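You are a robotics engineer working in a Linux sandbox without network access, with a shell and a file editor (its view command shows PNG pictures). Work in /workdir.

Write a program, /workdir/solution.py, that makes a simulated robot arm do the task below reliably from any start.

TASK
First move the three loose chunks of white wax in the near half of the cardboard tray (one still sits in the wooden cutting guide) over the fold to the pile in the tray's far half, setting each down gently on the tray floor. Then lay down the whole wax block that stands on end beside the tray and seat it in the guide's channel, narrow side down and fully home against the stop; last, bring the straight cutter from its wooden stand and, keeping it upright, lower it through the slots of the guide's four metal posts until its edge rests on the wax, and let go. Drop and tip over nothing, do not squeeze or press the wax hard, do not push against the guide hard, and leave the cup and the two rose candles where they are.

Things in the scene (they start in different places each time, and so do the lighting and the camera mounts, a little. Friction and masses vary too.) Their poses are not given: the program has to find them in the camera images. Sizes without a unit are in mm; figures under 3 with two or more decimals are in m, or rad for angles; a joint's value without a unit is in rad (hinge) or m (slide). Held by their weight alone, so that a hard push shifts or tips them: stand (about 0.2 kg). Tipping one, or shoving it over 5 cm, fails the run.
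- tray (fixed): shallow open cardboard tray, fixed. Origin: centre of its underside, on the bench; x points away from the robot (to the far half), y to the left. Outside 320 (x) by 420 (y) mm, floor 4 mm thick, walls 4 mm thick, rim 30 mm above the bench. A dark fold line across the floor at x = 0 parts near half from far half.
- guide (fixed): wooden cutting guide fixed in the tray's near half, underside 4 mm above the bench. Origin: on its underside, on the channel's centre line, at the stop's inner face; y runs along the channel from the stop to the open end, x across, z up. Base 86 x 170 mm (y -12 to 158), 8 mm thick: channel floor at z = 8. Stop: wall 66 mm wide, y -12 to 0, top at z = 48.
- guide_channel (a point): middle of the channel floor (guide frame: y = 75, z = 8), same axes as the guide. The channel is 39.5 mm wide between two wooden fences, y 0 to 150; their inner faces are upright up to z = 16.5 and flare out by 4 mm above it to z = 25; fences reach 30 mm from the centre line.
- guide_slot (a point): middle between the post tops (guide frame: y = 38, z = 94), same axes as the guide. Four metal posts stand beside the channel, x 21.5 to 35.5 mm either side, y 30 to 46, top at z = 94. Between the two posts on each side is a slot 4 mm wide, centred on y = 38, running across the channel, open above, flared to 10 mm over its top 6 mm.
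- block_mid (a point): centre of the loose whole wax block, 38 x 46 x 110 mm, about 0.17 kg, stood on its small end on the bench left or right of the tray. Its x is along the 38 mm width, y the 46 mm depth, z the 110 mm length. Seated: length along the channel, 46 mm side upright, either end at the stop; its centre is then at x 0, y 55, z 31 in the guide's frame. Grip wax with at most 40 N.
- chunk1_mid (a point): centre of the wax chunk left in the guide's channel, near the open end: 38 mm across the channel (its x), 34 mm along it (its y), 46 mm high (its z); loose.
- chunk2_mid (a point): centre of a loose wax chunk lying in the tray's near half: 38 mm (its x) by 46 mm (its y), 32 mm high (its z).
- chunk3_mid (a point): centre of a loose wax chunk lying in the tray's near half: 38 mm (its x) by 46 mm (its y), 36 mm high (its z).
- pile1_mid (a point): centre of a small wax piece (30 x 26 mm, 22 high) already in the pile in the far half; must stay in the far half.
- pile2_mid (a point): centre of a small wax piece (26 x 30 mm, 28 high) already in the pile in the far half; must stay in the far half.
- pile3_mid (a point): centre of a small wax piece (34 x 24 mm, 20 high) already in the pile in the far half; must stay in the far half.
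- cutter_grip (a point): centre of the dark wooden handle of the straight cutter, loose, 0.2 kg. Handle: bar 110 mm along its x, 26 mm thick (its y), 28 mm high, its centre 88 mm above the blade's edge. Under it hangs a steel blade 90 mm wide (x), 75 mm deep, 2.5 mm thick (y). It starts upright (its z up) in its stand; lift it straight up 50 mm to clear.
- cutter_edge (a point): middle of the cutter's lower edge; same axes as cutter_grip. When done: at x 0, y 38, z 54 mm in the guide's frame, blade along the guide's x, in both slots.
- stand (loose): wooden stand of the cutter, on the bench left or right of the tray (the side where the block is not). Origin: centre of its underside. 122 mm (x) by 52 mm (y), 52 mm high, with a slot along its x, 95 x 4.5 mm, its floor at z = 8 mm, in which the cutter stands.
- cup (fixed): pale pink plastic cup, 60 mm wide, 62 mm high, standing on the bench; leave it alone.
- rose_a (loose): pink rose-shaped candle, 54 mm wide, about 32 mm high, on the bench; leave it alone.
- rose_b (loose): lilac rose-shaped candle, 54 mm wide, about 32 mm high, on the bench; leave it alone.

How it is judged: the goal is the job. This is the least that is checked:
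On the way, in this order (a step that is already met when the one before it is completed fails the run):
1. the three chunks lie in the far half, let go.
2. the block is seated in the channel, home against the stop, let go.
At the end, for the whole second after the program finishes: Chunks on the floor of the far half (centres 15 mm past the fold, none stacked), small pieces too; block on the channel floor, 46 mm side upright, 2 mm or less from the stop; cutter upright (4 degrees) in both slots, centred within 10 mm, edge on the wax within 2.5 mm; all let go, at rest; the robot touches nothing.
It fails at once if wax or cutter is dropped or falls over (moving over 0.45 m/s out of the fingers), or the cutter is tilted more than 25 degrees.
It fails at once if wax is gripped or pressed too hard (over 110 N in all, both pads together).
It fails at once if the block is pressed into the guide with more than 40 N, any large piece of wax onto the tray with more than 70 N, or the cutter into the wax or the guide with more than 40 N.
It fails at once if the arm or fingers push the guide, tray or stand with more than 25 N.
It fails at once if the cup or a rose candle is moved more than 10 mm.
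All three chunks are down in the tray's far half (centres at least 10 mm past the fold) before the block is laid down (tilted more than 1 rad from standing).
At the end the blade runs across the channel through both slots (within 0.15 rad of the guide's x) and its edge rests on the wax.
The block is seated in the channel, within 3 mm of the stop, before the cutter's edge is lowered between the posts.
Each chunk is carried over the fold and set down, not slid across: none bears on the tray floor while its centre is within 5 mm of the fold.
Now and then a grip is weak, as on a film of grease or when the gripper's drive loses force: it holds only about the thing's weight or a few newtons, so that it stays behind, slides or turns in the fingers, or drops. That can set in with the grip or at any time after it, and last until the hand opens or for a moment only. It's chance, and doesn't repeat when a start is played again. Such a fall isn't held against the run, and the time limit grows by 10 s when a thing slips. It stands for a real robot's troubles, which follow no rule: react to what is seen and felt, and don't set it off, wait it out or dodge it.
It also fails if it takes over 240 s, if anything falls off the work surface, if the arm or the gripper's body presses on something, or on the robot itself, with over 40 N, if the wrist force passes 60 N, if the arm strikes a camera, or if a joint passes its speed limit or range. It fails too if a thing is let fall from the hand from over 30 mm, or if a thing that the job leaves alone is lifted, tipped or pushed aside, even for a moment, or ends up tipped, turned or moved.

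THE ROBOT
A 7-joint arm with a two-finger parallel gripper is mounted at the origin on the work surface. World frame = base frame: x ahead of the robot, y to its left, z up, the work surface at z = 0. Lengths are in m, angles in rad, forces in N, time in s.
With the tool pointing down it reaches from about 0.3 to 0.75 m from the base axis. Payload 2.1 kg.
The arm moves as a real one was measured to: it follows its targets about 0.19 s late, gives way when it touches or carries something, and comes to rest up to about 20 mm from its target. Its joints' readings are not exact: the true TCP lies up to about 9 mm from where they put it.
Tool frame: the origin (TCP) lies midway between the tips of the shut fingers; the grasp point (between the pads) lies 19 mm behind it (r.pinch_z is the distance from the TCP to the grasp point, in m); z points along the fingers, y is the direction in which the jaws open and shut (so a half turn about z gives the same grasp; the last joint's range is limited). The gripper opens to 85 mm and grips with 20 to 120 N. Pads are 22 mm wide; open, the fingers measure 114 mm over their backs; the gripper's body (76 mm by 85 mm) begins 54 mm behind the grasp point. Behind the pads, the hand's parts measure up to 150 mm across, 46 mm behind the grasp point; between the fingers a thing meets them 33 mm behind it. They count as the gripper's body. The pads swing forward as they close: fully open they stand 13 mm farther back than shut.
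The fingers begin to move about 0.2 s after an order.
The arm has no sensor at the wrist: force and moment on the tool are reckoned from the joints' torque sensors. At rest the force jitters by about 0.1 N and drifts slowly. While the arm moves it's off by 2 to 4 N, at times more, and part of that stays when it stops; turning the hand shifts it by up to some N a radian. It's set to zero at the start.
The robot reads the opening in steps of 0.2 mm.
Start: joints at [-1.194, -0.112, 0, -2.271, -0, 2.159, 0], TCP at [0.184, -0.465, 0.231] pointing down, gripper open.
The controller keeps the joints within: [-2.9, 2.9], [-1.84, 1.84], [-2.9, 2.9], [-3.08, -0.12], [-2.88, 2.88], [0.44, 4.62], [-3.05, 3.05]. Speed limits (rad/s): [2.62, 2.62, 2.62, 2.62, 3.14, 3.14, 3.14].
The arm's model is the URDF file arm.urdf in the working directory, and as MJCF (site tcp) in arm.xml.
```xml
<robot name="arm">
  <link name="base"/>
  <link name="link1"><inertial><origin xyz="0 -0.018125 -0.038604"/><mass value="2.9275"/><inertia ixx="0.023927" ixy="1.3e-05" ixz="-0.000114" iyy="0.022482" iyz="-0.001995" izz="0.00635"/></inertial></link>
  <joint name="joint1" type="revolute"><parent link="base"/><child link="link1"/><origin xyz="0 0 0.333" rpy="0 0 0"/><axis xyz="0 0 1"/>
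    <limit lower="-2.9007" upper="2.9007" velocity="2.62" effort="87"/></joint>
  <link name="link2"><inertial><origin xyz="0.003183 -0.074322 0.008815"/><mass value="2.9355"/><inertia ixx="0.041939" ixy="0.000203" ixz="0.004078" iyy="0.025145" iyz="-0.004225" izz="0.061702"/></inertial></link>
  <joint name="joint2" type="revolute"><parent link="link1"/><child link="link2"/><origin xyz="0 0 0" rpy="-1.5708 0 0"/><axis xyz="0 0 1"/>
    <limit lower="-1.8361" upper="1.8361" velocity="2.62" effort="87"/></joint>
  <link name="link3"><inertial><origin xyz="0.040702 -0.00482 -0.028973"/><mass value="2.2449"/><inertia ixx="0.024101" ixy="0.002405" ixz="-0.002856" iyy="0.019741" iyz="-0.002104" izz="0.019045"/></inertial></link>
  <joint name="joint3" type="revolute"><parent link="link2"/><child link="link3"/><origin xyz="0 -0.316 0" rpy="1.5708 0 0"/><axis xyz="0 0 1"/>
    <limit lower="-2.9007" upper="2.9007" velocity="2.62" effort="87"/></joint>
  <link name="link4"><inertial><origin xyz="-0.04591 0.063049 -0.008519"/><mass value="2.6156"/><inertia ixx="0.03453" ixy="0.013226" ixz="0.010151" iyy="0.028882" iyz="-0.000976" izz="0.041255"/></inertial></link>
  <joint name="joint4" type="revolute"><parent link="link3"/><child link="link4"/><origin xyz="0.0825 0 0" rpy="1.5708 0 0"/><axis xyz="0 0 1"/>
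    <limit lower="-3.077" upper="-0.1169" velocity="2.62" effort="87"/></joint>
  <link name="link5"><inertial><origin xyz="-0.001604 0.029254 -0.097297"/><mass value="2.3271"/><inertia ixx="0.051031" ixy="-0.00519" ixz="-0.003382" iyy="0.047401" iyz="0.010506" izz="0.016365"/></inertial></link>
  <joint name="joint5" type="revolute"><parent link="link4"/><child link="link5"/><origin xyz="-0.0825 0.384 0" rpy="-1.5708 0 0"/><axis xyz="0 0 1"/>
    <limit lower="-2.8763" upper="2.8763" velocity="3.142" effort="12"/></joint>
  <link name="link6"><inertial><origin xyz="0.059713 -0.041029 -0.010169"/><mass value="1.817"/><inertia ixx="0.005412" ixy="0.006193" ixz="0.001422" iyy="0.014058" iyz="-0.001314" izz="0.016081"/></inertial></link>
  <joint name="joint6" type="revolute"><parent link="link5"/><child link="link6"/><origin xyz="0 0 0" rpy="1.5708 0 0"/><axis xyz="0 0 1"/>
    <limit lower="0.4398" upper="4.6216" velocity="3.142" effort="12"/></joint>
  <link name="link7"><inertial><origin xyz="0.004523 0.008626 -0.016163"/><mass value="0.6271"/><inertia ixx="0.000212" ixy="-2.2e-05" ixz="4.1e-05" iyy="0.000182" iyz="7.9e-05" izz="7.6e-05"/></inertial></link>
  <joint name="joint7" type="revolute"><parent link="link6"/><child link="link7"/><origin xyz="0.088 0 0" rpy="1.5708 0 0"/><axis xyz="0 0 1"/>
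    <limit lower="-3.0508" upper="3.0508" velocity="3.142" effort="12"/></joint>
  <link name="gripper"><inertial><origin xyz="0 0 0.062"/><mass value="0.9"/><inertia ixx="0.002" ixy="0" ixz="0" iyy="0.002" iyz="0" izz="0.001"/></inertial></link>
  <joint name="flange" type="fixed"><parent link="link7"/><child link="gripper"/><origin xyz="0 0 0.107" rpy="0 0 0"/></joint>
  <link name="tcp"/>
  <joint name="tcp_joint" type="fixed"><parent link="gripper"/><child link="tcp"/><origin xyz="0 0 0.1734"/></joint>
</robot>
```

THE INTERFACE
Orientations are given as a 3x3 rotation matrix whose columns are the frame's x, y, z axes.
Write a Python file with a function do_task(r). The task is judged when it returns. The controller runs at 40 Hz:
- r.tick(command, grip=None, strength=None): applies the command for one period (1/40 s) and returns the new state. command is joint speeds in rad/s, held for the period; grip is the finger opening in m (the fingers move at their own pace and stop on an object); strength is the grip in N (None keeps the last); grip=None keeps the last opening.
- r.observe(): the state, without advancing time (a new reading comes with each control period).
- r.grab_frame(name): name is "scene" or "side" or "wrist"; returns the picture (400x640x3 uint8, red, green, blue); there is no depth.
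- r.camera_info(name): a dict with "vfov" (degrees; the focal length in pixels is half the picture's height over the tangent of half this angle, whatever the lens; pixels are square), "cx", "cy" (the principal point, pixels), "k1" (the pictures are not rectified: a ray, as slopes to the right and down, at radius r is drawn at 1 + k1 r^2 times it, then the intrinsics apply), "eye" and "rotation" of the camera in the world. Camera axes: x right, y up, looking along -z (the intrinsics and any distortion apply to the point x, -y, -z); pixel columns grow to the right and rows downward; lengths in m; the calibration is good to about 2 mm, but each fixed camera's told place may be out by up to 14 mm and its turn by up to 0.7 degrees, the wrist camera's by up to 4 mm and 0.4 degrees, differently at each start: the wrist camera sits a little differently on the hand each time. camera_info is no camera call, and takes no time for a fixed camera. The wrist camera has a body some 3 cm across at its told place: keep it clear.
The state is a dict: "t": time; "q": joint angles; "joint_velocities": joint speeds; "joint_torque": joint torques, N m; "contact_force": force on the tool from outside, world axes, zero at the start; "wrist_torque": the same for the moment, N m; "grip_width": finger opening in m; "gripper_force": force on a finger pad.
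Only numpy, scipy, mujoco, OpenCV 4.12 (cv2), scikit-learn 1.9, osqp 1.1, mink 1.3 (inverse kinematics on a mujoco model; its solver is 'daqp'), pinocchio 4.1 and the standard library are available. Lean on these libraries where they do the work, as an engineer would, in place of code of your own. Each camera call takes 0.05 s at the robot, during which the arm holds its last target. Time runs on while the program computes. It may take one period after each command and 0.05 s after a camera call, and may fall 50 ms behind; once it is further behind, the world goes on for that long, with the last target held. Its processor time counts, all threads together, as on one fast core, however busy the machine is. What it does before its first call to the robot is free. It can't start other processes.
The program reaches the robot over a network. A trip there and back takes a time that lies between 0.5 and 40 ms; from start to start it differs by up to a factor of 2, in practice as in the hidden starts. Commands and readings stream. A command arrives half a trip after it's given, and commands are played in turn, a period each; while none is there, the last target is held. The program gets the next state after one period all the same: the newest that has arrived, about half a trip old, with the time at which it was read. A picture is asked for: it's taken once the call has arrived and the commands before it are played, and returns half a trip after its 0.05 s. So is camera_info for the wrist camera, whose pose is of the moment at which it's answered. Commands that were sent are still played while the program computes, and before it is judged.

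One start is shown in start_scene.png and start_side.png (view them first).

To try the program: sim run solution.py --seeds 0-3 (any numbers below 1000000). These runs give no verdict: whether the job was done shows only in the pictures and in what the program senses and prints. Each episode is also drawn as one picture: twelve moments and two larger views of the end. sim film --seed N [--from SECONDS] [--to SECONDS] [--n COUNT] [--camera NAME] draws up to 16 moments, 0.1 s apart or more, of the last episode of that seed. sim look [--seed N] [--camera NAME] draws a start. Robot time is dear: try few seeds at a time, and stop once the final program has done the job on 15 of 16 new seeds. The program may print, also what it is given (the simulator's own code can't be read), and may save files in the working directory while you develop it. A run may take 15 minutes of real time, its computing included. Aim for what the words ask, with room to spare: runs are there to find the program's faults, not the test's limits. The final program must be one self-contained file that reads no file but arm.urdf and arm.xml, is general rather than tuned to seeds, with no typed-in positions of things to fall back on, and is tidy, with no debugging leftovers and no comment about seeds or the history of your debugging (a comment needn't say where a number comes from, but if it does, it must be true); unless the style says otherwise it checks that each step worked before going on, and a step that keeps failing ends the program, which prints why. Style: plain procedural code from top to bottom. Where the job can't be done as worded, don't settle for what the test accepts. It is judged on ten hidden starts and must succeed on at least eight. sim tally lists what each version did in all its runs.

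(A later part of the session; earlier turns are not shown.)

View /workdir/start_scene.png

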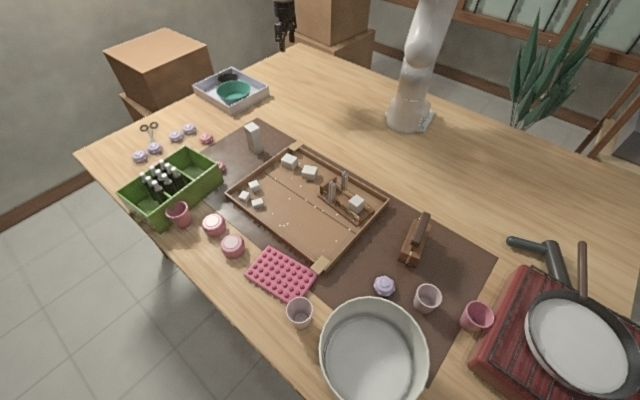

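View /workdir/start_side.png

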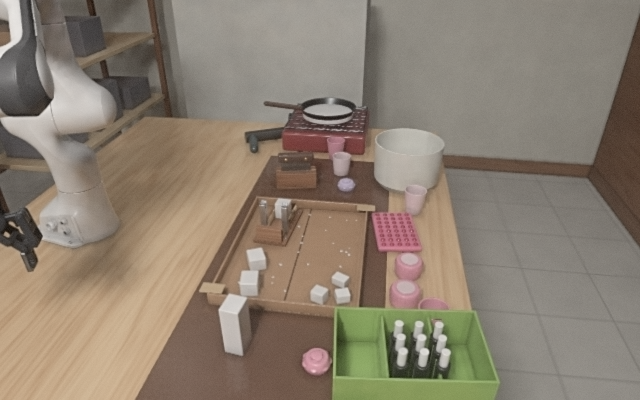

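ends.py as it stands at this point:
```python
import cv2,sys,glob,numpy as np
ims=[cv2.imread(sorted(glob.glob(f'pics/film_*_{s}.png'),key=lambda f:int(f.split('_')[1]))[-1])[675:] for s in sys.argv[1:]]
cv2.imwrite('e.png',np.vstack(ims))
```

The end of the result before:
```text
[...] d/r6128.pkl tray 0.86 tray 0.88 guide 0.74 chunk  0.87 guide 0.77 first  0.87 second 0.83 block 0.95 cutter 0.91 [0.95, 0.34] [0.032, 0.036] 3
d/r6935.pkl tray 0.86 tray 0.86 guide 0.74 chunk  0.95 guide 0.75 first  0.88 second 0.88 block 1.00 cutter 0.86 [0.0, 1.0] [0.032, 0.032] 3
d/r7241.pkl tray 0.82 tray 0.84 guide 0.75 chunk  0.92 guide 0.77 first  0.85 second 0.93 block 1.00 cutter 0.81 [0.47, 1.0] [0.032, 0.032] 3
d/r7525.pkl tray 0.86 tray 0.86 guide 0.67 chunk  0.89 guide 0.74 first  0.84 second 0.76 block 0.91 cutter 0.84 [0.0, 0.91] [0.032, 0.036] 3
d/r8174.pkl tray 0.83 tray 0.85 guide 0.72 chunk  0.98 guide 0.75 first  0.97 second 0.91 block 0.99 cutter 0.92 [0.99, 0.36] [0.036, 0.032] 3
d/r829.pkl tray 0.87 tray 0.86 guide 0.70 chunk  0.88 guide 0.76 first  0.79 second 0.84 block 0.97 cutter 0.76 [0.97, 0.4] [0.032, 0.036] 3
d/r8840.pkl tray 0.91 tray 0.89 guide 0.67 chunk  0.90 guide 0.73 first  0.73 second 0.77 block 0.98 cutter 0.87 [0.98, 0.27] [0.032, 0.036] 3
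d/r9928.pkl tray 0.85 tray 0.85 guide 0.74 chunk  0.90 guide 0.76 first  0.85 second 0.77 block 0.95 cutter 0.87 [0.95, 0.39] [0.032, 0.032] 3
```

```bash
cd /workdir && awk 'length>120' solution.py; python -m pyflakes solution.py 2>&1 | head; md5sum solution.py; sim run solution.py --seeds 500-503 2>&1 | tail -70; python ends.py 500 501 502 503
```

```text
d57e1890890ee1bd3d00119d691ce469  solution.py
seed 500: ran (112.72 s, 8.08 s of it while the program computed)
  peaks (forces smoothed over 0.04 s; joint_speed as a share of its limit): {'wrist_N': 6.02, 'joint_speed': 0.52}
  printed:
      15.6 s  camera calibrated on 82 pairs of marks, to 0.07 mm
      28.5 s  poor grip: 38 mm, 2 N
      45.1 s  the guide chunk lies in the far half
      58.4 s  the first loose chunk lies in the far half
      71.5 s  the second loose chunk lies in the far half
      90.3 s  the block is seated, 0.1 mm from the stop
     111.1 s  the cutter rests on the wax, 2.4 mm off centre
     111.1 s  done
seed 501: ran (104.58 s, 7.02 s of it while the program computed)
  peaks (forces smoothed over 0.04 s; joint_speed as a share of its limit): {'wrist_N': 6.05, 'joint_speed': 0.51}
  printed:
      15.5 s  camera calibrated on 90 pairs of marks, to 0.08 mm
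      36.9 s  the guide chunk lies in the far half
      49.8 s  the first loose chunk lies in the far half
      63.8 s  the second loose chunk lies in the far half
      81.5 s  the block is seated, 0.6 mm from the stop
     102.9 s  the cutter rests on the wax, 2.2 mm off centre
     102.9 s  done
seed 502: ran (111.71 s, 6.92 s of it while the program computed)
  peaks (forces smoothed over 0.04 s; joint_speed as a share of its limit): {'wrist_N': 6.83, 'joint_speed': 0.51}
  printed:
      15.4 s  camera calibrated on 97 pairs of marks, to 0.09 mm
      36.2 s  the guide chunk lies in the far half
      49.2 s  the first loose chunk lies in the far half
      62.0 s  the second loose chunk lies in the far half
      69.2 s  the block has moved in the fingers
      69.2 s  the grip does not hold: putting it back
      71.8 s  the block is not seated
      89.2 s  the block is seated, 0.6 mm from the stop
     110.0 s  the cutter rests on the wax, 1.3 mm off centre
     110.0 s  done
seed 503: ran (104.42 s, 7.56 s of it while the program computed)
  peaks (forces smoothed over 0.04 s; joint_speed as a share of its limit): {'wrist_N': 5.75, 'joint_speed': 0.52}
  printed:
      15.4 s  camera calibrated on 83 pairs of marks, to 0.07 mm
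      35.4 s  the guide chunk lies in the far half
      49.6 s  the first loose chunk lies in the far half
      63.5 s  the second loose chunk lies in the far half
      81.5 s  the block is seated, 0.3 mm from the stop
     102.8 s  the cutter rests on the wax, 2.6 mm off centre
     102.8 s  done
seed 500 drawn, picture: /workdir/pics/film_47_500.png
seed 501 drawn, picture: /workdir/pics/film_47_501.png
seed 502 drawn, picture: /workdir/pics/film_47_502.png
seed 503 drawn, picture: /workdir/pics/film_47_503.png
4 run
```

View /workdir/e.png

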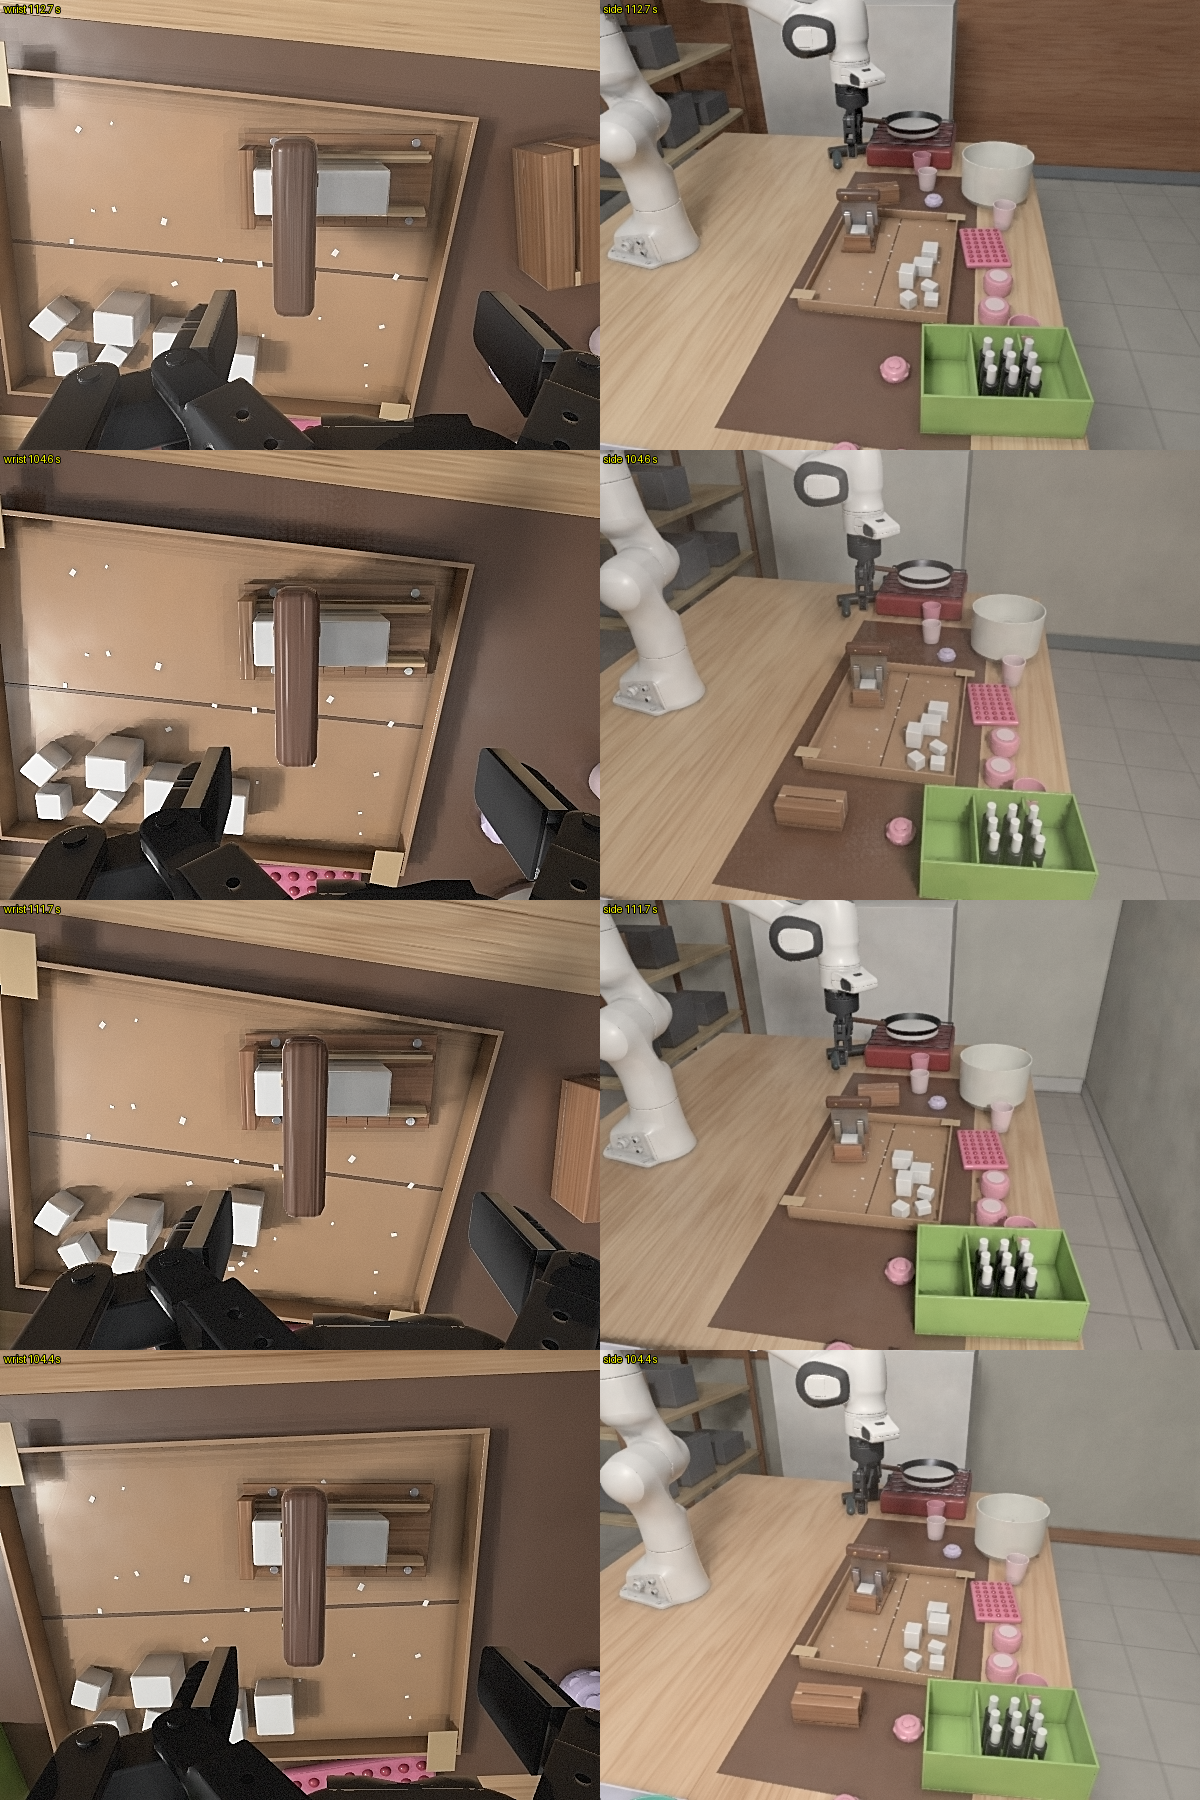

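```bash
cd /workdir && sim run solution.py --seeds 504-507 2>&1 | tail -80; python ends.py 504 505 506 507
```

```text
seed 504: ran (107.53 s, 7.72 s of it while the program computed)
  peaks (forces smoothed over 0.04 s; joint_speed as a share of its limit): {'wrist_N': 6.81, 'joint_speed': 0.53}
  printed:
      15.1 s  camera calibrated on 101 pairs of marks, to 0.09 mm
      37.5 s  the guide chunk lies in the far half
      50.8 s  the first loose chunk lies in the far half
      65.5 s  the second loose chunk lies in the far half
      83.7 s  the block is seated, 0.2 mm from the stop
     105.9 s  the cutter rests on the wax, 3.4 mm off centre
     105.9 s  done
seed 505: ran (112.0 s, 7.47 s of it while the program computed)
  peaks (forces smoothed over 0.04 s; joint_speed as a share of its limit): {'wrist_N': 5.86, 'joint_speed': 0.53}
  printed:
      15.1 s  camera calibrated on 80 pairs of marks, to 0.08 mm
      35.5 s  the guide chunk lies in the far half
      48.4 s  the first loose chunk lies in the far half
      55.6 s  poor grip: 38 mm, 19 N
      70.4 s  the second loose chunk lies in the far half
      89.2 s  the block is seated, 0.6 mm from the stop
     110.3 s  the cutter rests on the wax, 2.5 mm off centre
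     110.3 s  done
seed 506: ran (108.57 s, 6.62 s of it while the program computed)
  peaks (forces smoothed over 0.04 s; joint_speed as a share of its limit): {'wrist_N': 5.69, 'joint_speed': 0.52}
  printed:
      15.2 s  camera calibrated on 83 pairs of marks, to 0.07 mm
      34.2 s  the guide chunk lies in the far half
      39.7 s  poor grip: 46 mm, 14 N
      54.4 s  the first loose chunk lies in the far half
      67.5 s  the second loose chunk lies in the far half
      85.9 s  the block is seated, 0.5 mm from the stop
     106.9 s  the cutter rests on the wax, 2.2 mm off centre
     106.9 s  done
seed 507: ran (112.4 s, 7.17 s of it while the program computed)
  peaks (forces smoothed over 0.04 s; joint_speed as a share of its limit): {'wrist_N': 5.91, 'joint_speed': 0.52}
  printed:
      15.2 s  camera calibrated on 97 pairs of marks, to 0.07 mm
      35.2 s  the guide chunk lies in the far half
      49.0 s  the first loose chunk lies in the far half
      63.8 s  the second loose chunk lies in the far half
      70.1 s  the block has moved in the fingers
      70.1 s  the grip does not hold: putting it back
      72.8 s  the block is not seated
      89.6 s  the block is seated, 0.2 mm from the stop
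     110.8 s  the cutter rests on the wax, 1.2 mm off centre
     110.8 s  done
seed 504 drawn, picture: /workdir/pics/film_51_504.png
seed 505 drawn, picture: /workdir/pics/film_51_505.png
seed 506 drawn, picture: /workdir/pics/film_51_506.png
seed 507 drawn, picture: /workdir/pics/film_51_507.png
4 run
```

View /workdir/e.png

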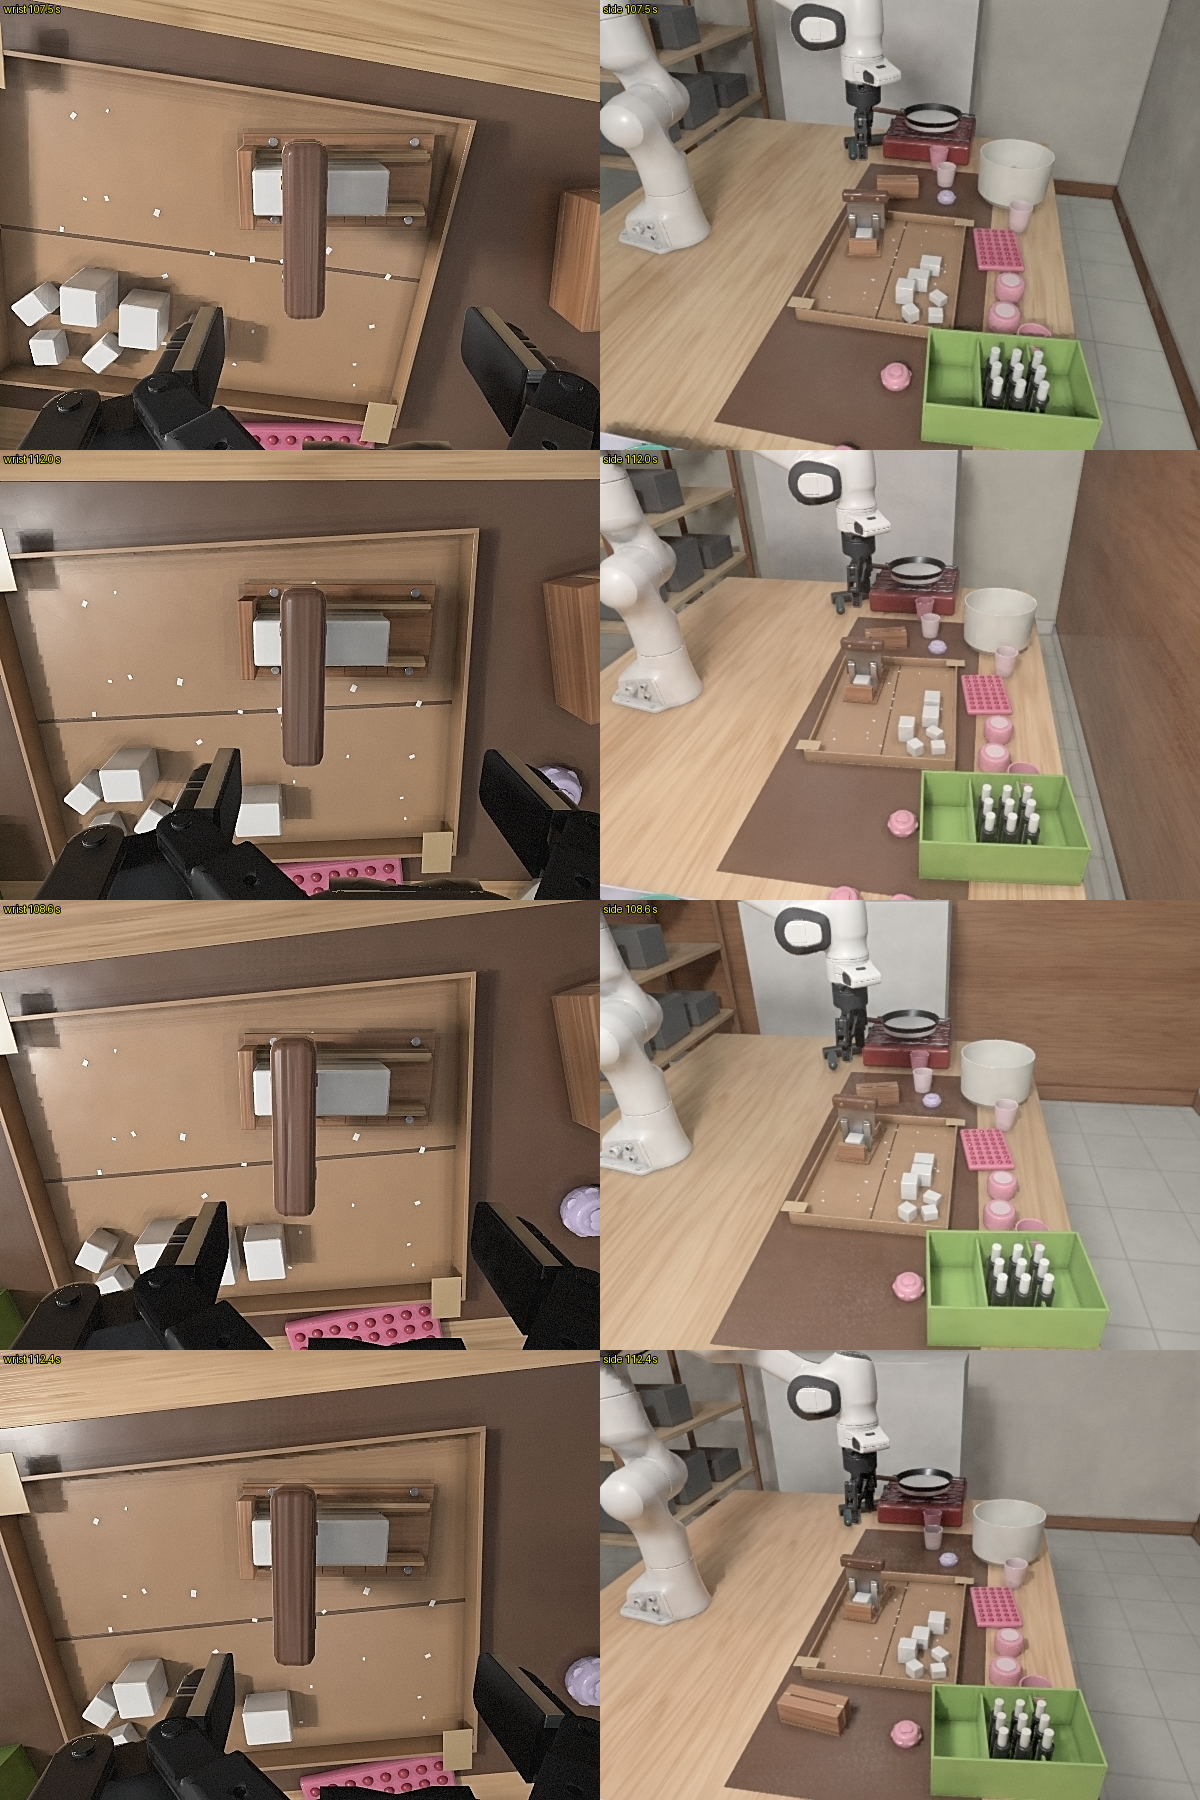

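```bash
cd /workdir && sim run solution.py --seeds 508-511 2>&1 | tail -80; python ends.py 508 509 510 511
```

```text
seed 508: ran (105.6 s, 6.99 s of it while the program computed)
  peaks (forces smoothed over 0.04 s; joint_speed as a share of its limit): {'wrist_N': 5.65, 'joint_speed': 0.51}
  printed:
      15.2 s  camera calibrated on 91 pairs of marks, to 0.08 mm
      34.9 s  the guide chunk lies in the far half
      48.4 s  the first loose chunk lies in the far half
      62.7 s  the second loose chunk lies in the far half
      83.3 s  the block is seated, 0.4 mm from the stop
     104.0 s  the cutter rests on the wax, 2.1 mm off centre
     104.0 s  done
seed 509: ran (102.95 s, 6.61 s of it while the program computed)
  peaks (forces smoothed over 0.04 s; joint_speed as a share of its limit): {'wrist_N': 5.93, 'joint_speed': 0.51}
  printed:
      15.2 s  camera calibrated on 88 pairs of marks, to 0.08 mm
      34.6 s  the guide chunk lies in the far half
      47.5 s  the first loose chunk lies in the far half
      62.1 s  the second loose chunk lies in the far half
      80.0 s  the block is seated, 0.3 mm from the stop
     101.3 s  the cutter rests on the wax, 2.4 mm off centre
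     101.3 s  done
seed 510: ran (115.06 s, 7.18 s of it while the program computed)
  peaks (forces smoothed over 0.04 s; joint_speed as a share of its limit): {'wrist_N': 6.19, 'joint_speed': 0.51}
  printed:
      15.1 s  camera calibrated on 97 pairs of marks, to 0.07 mm
      37.4 s  the guide chunk lies in the far half
      50.6 s  the first loose chunk lies in the far half
      65.4 s  the second loose chunk lies in the far half
      83.1 s  the block is seated, 0.5 mm from the stop
      90.8 s  poor grip: 26 mm, 10 N
     113.4 s  the cutter rests on the wax, 1.3 mm off centre
     113.4 s  done
seed 511: ran (109.67 s, 7.33 s of it while the program computed)
  peaks (forces smoothed over 0.04 s; joint_speed as a share of its limit): {'wrist_N': 5.66, 'joint_speed': 0.52}
  printed:
      15.1 s  camera calibrated on 88 pairs of marks, to 0.06 mm
      26.4 s  poor grip: 38 mm, 7 N
      41.8 s  the guide chunk lies in the far half
      54.7 s  the first loose chunk lies in the far half
      68.4 s  the second loose chunk lies in the far half
      86.8 s  the block is seated, 0.5 mm from the stop
     108.0 s  the cutter rests on the wax, 1.2 mm off centre
     108.0 s  done
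seed 508 drawn, picture: /workdir/pics/film_55_508.png
seed 509 drawn, picture: /workdir/pics/film_55_509.png
seed 510 drawn, picture: /workdir/pics/film_55_510.png
seed 511 drawn, picture: /workdir/pics/film_55_511.png
4 run
```

View /workdir/e.png

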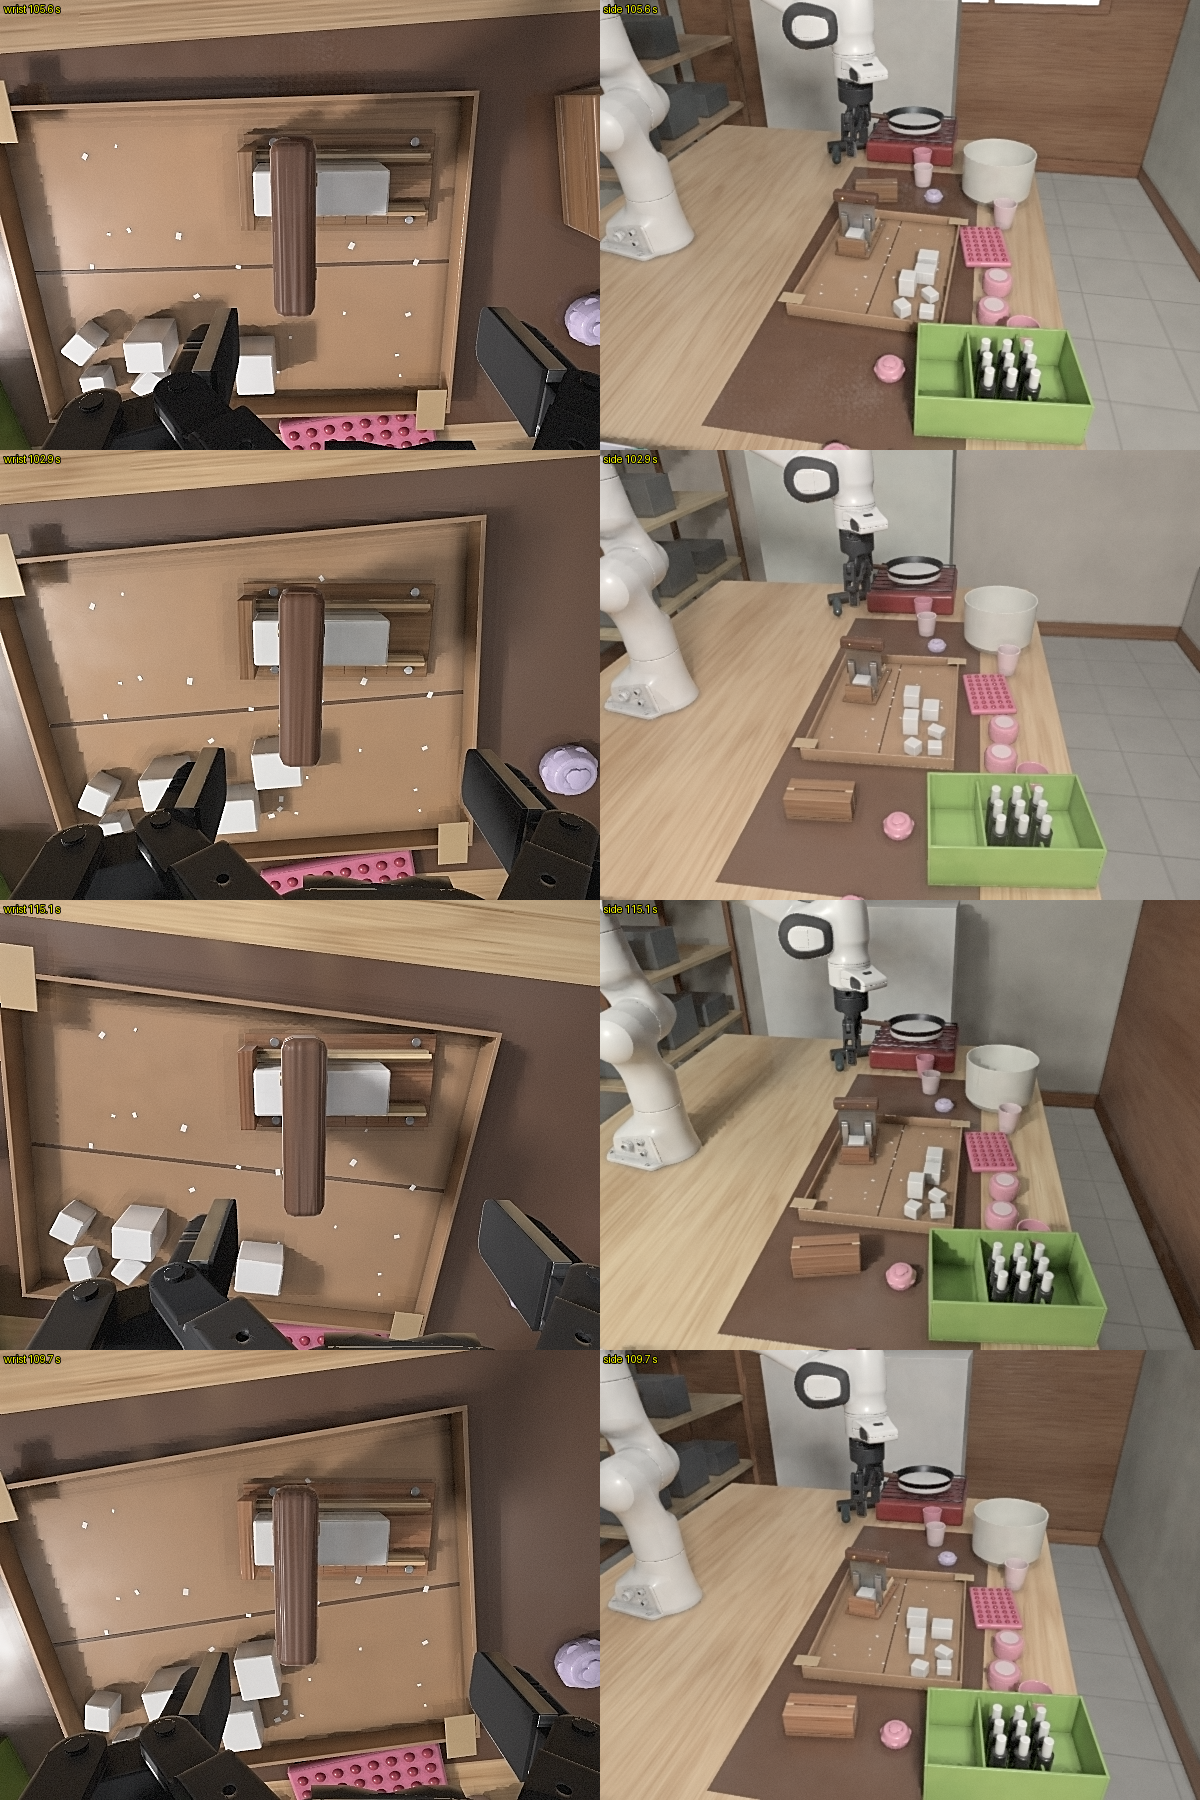

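```bash
cd /workdir && sim run solution.py --seeds 512-515 2>&1 | tail -80; python ends.py 512 513 514 515; sim tally | tail -3; md5sum solution.py
```

```text
seed 512: ran (103.96 s, 6.56 s of it while the program computed)
  peaks (forces smoothed over 0.04 s; joint_speed as a share of its limit): {'wrist_N': 5.85, 'joint_speed': 0.51}
  printed:
      14.5 s  camera calibrated on 84 pairs of marks, to 0.08 mm
      34.2 s  the guide chunk lies in the far half
      48.4 s  the first loose chunk lies in the far half
      61.7 s  the second loose chunk lies in the far half
      81.9 s  the block is seated, 0.5 mm from the stop
     102.3 s  the cutter rests on the wax, 2.5 mm off centre
     102.3 s  done
seed 513: ran (102.47 s, 6.78 s of it while the program computed)
  peaks (forces smoothed over 0.04 s; joint_speed as a share of its limit): {'wrist_N': 6.07, 'joint_speed': 0.52}
  printed:
      15.2 s  camera calibrated on 95 pairs of marks, to 0.07 mm
      34.8 s  the guide chunk lies in the far half
      47.3 s  the first loose chunk lies in the far half
      60.5 s  the second loose chunk lies in the far half
      79.2 s  the block is seated, 0.7 mm from the stop
     100.8 s  the cutter rests on the wax, 2.6 mm off centre
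     100.8 s  done
seed 514: ran (102.34 s, 7.03 s of it while the program computed)
  peaks (forces smoothed over 0.04 s; joint_speed as a share of its limit): {'wrist_N': 5.89, 'joint_speed': 0.52}
  printed:
      15.3 s  camera calibrated on 90 pairs of marks, to 0.09 mm
      35.1 s  the guide chunk lies in the far half
      48.1 s  the first loose chunk lies in the far half
      61.4 s  the second loose chunk lies in the far half
      79.2 s  the block is seated, 0.2 mm from the stop
     100.7 s  the cutter rests on the wax, 2.2 mm off centre
     100.7 s  done
seed 515: ran (115.67 s, 7.58 s of it while the program computed)
  peaks (forces smoothed over 0.04 s; joint_speed as a share of its limit): {'wrist_N': 7.84, 'joint_speed': 0.51}
  printed:
      15.2 s  camera calibrated on 92 pairs of marks, to 0.08 mm
      26.5 s  poor grip: 38 mm, 9 N
      44.6 s  the guide chunk lies in the far half
      58.0 s  the first loose chunk lies in the far half
      71.8 s  the second loose chunk lies in the far half
      92.0 s  the block is seated, 0.6 mm from the stop
     114.0 s  the cutter rests on the wax, 1.9 mm off centre
     114.0 s  done
seed 512 drawn, picture: /workdir/pics/film_59_512.png
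seed 513 drawn, picture: /workdir/pics/film_59_513.png
seed 514 drawn, picture: /workdir/pics/film_59_514.png
seed 515 drawn, picture: /workdir/pics/film_59_515.png
4 run
version 13, sv_only.py: 1 runs, on seeds 402; peak wrist force 2 N, highest fall 0 mm, largest shift of a thing to be left alone 0 mm
version 14, dev.py: 1 runs, on seeds 402; peak wrist force 6 N, highest fall 0 mm, largest shift of a thing to be left alone 0 mm
version 15, solution.py as it stands: 16 runs, on seeds 500-515; peak wrist force 8 N, highest fall 0 mm, largest shift of a thing to be left alone 0 mm
d57e1890890ee1bd3d00119d691ce469  solution.py
```

View /workdir/e.png

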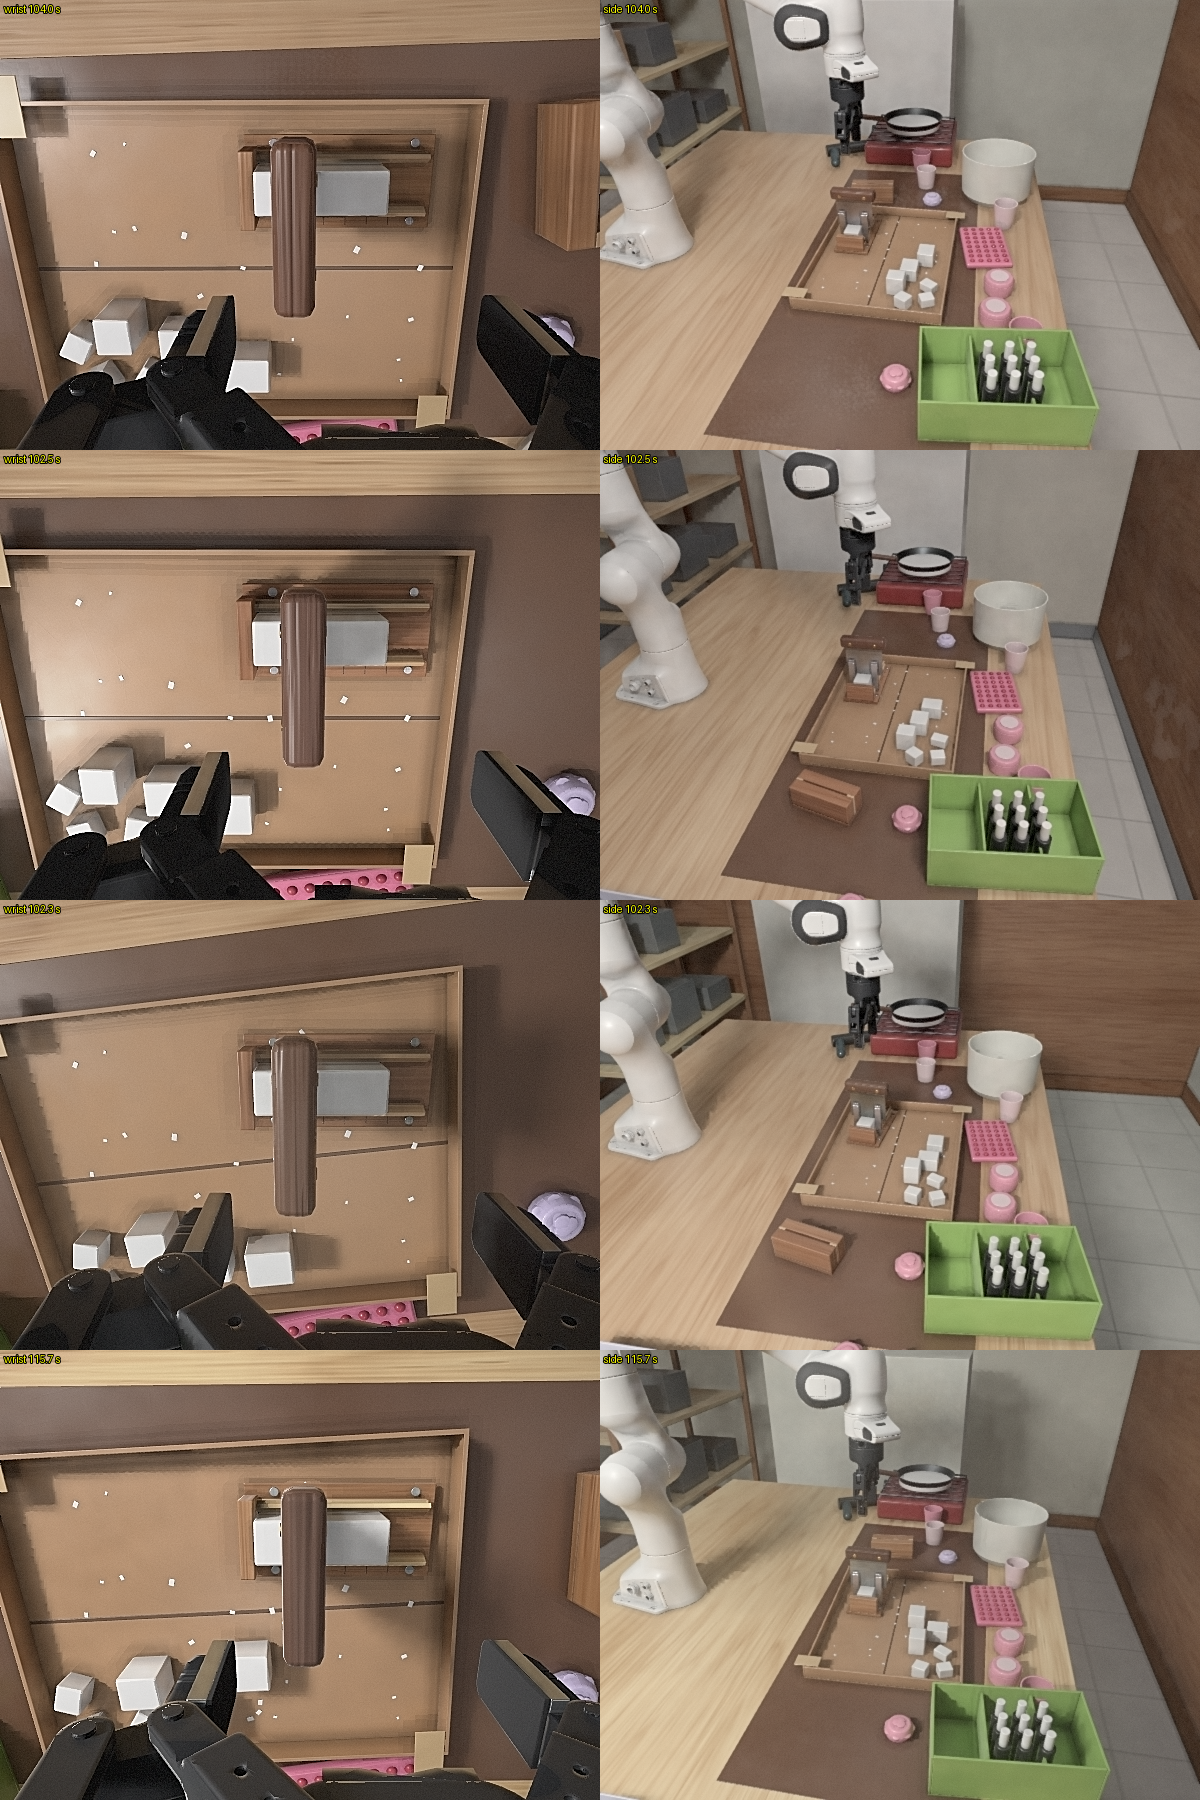

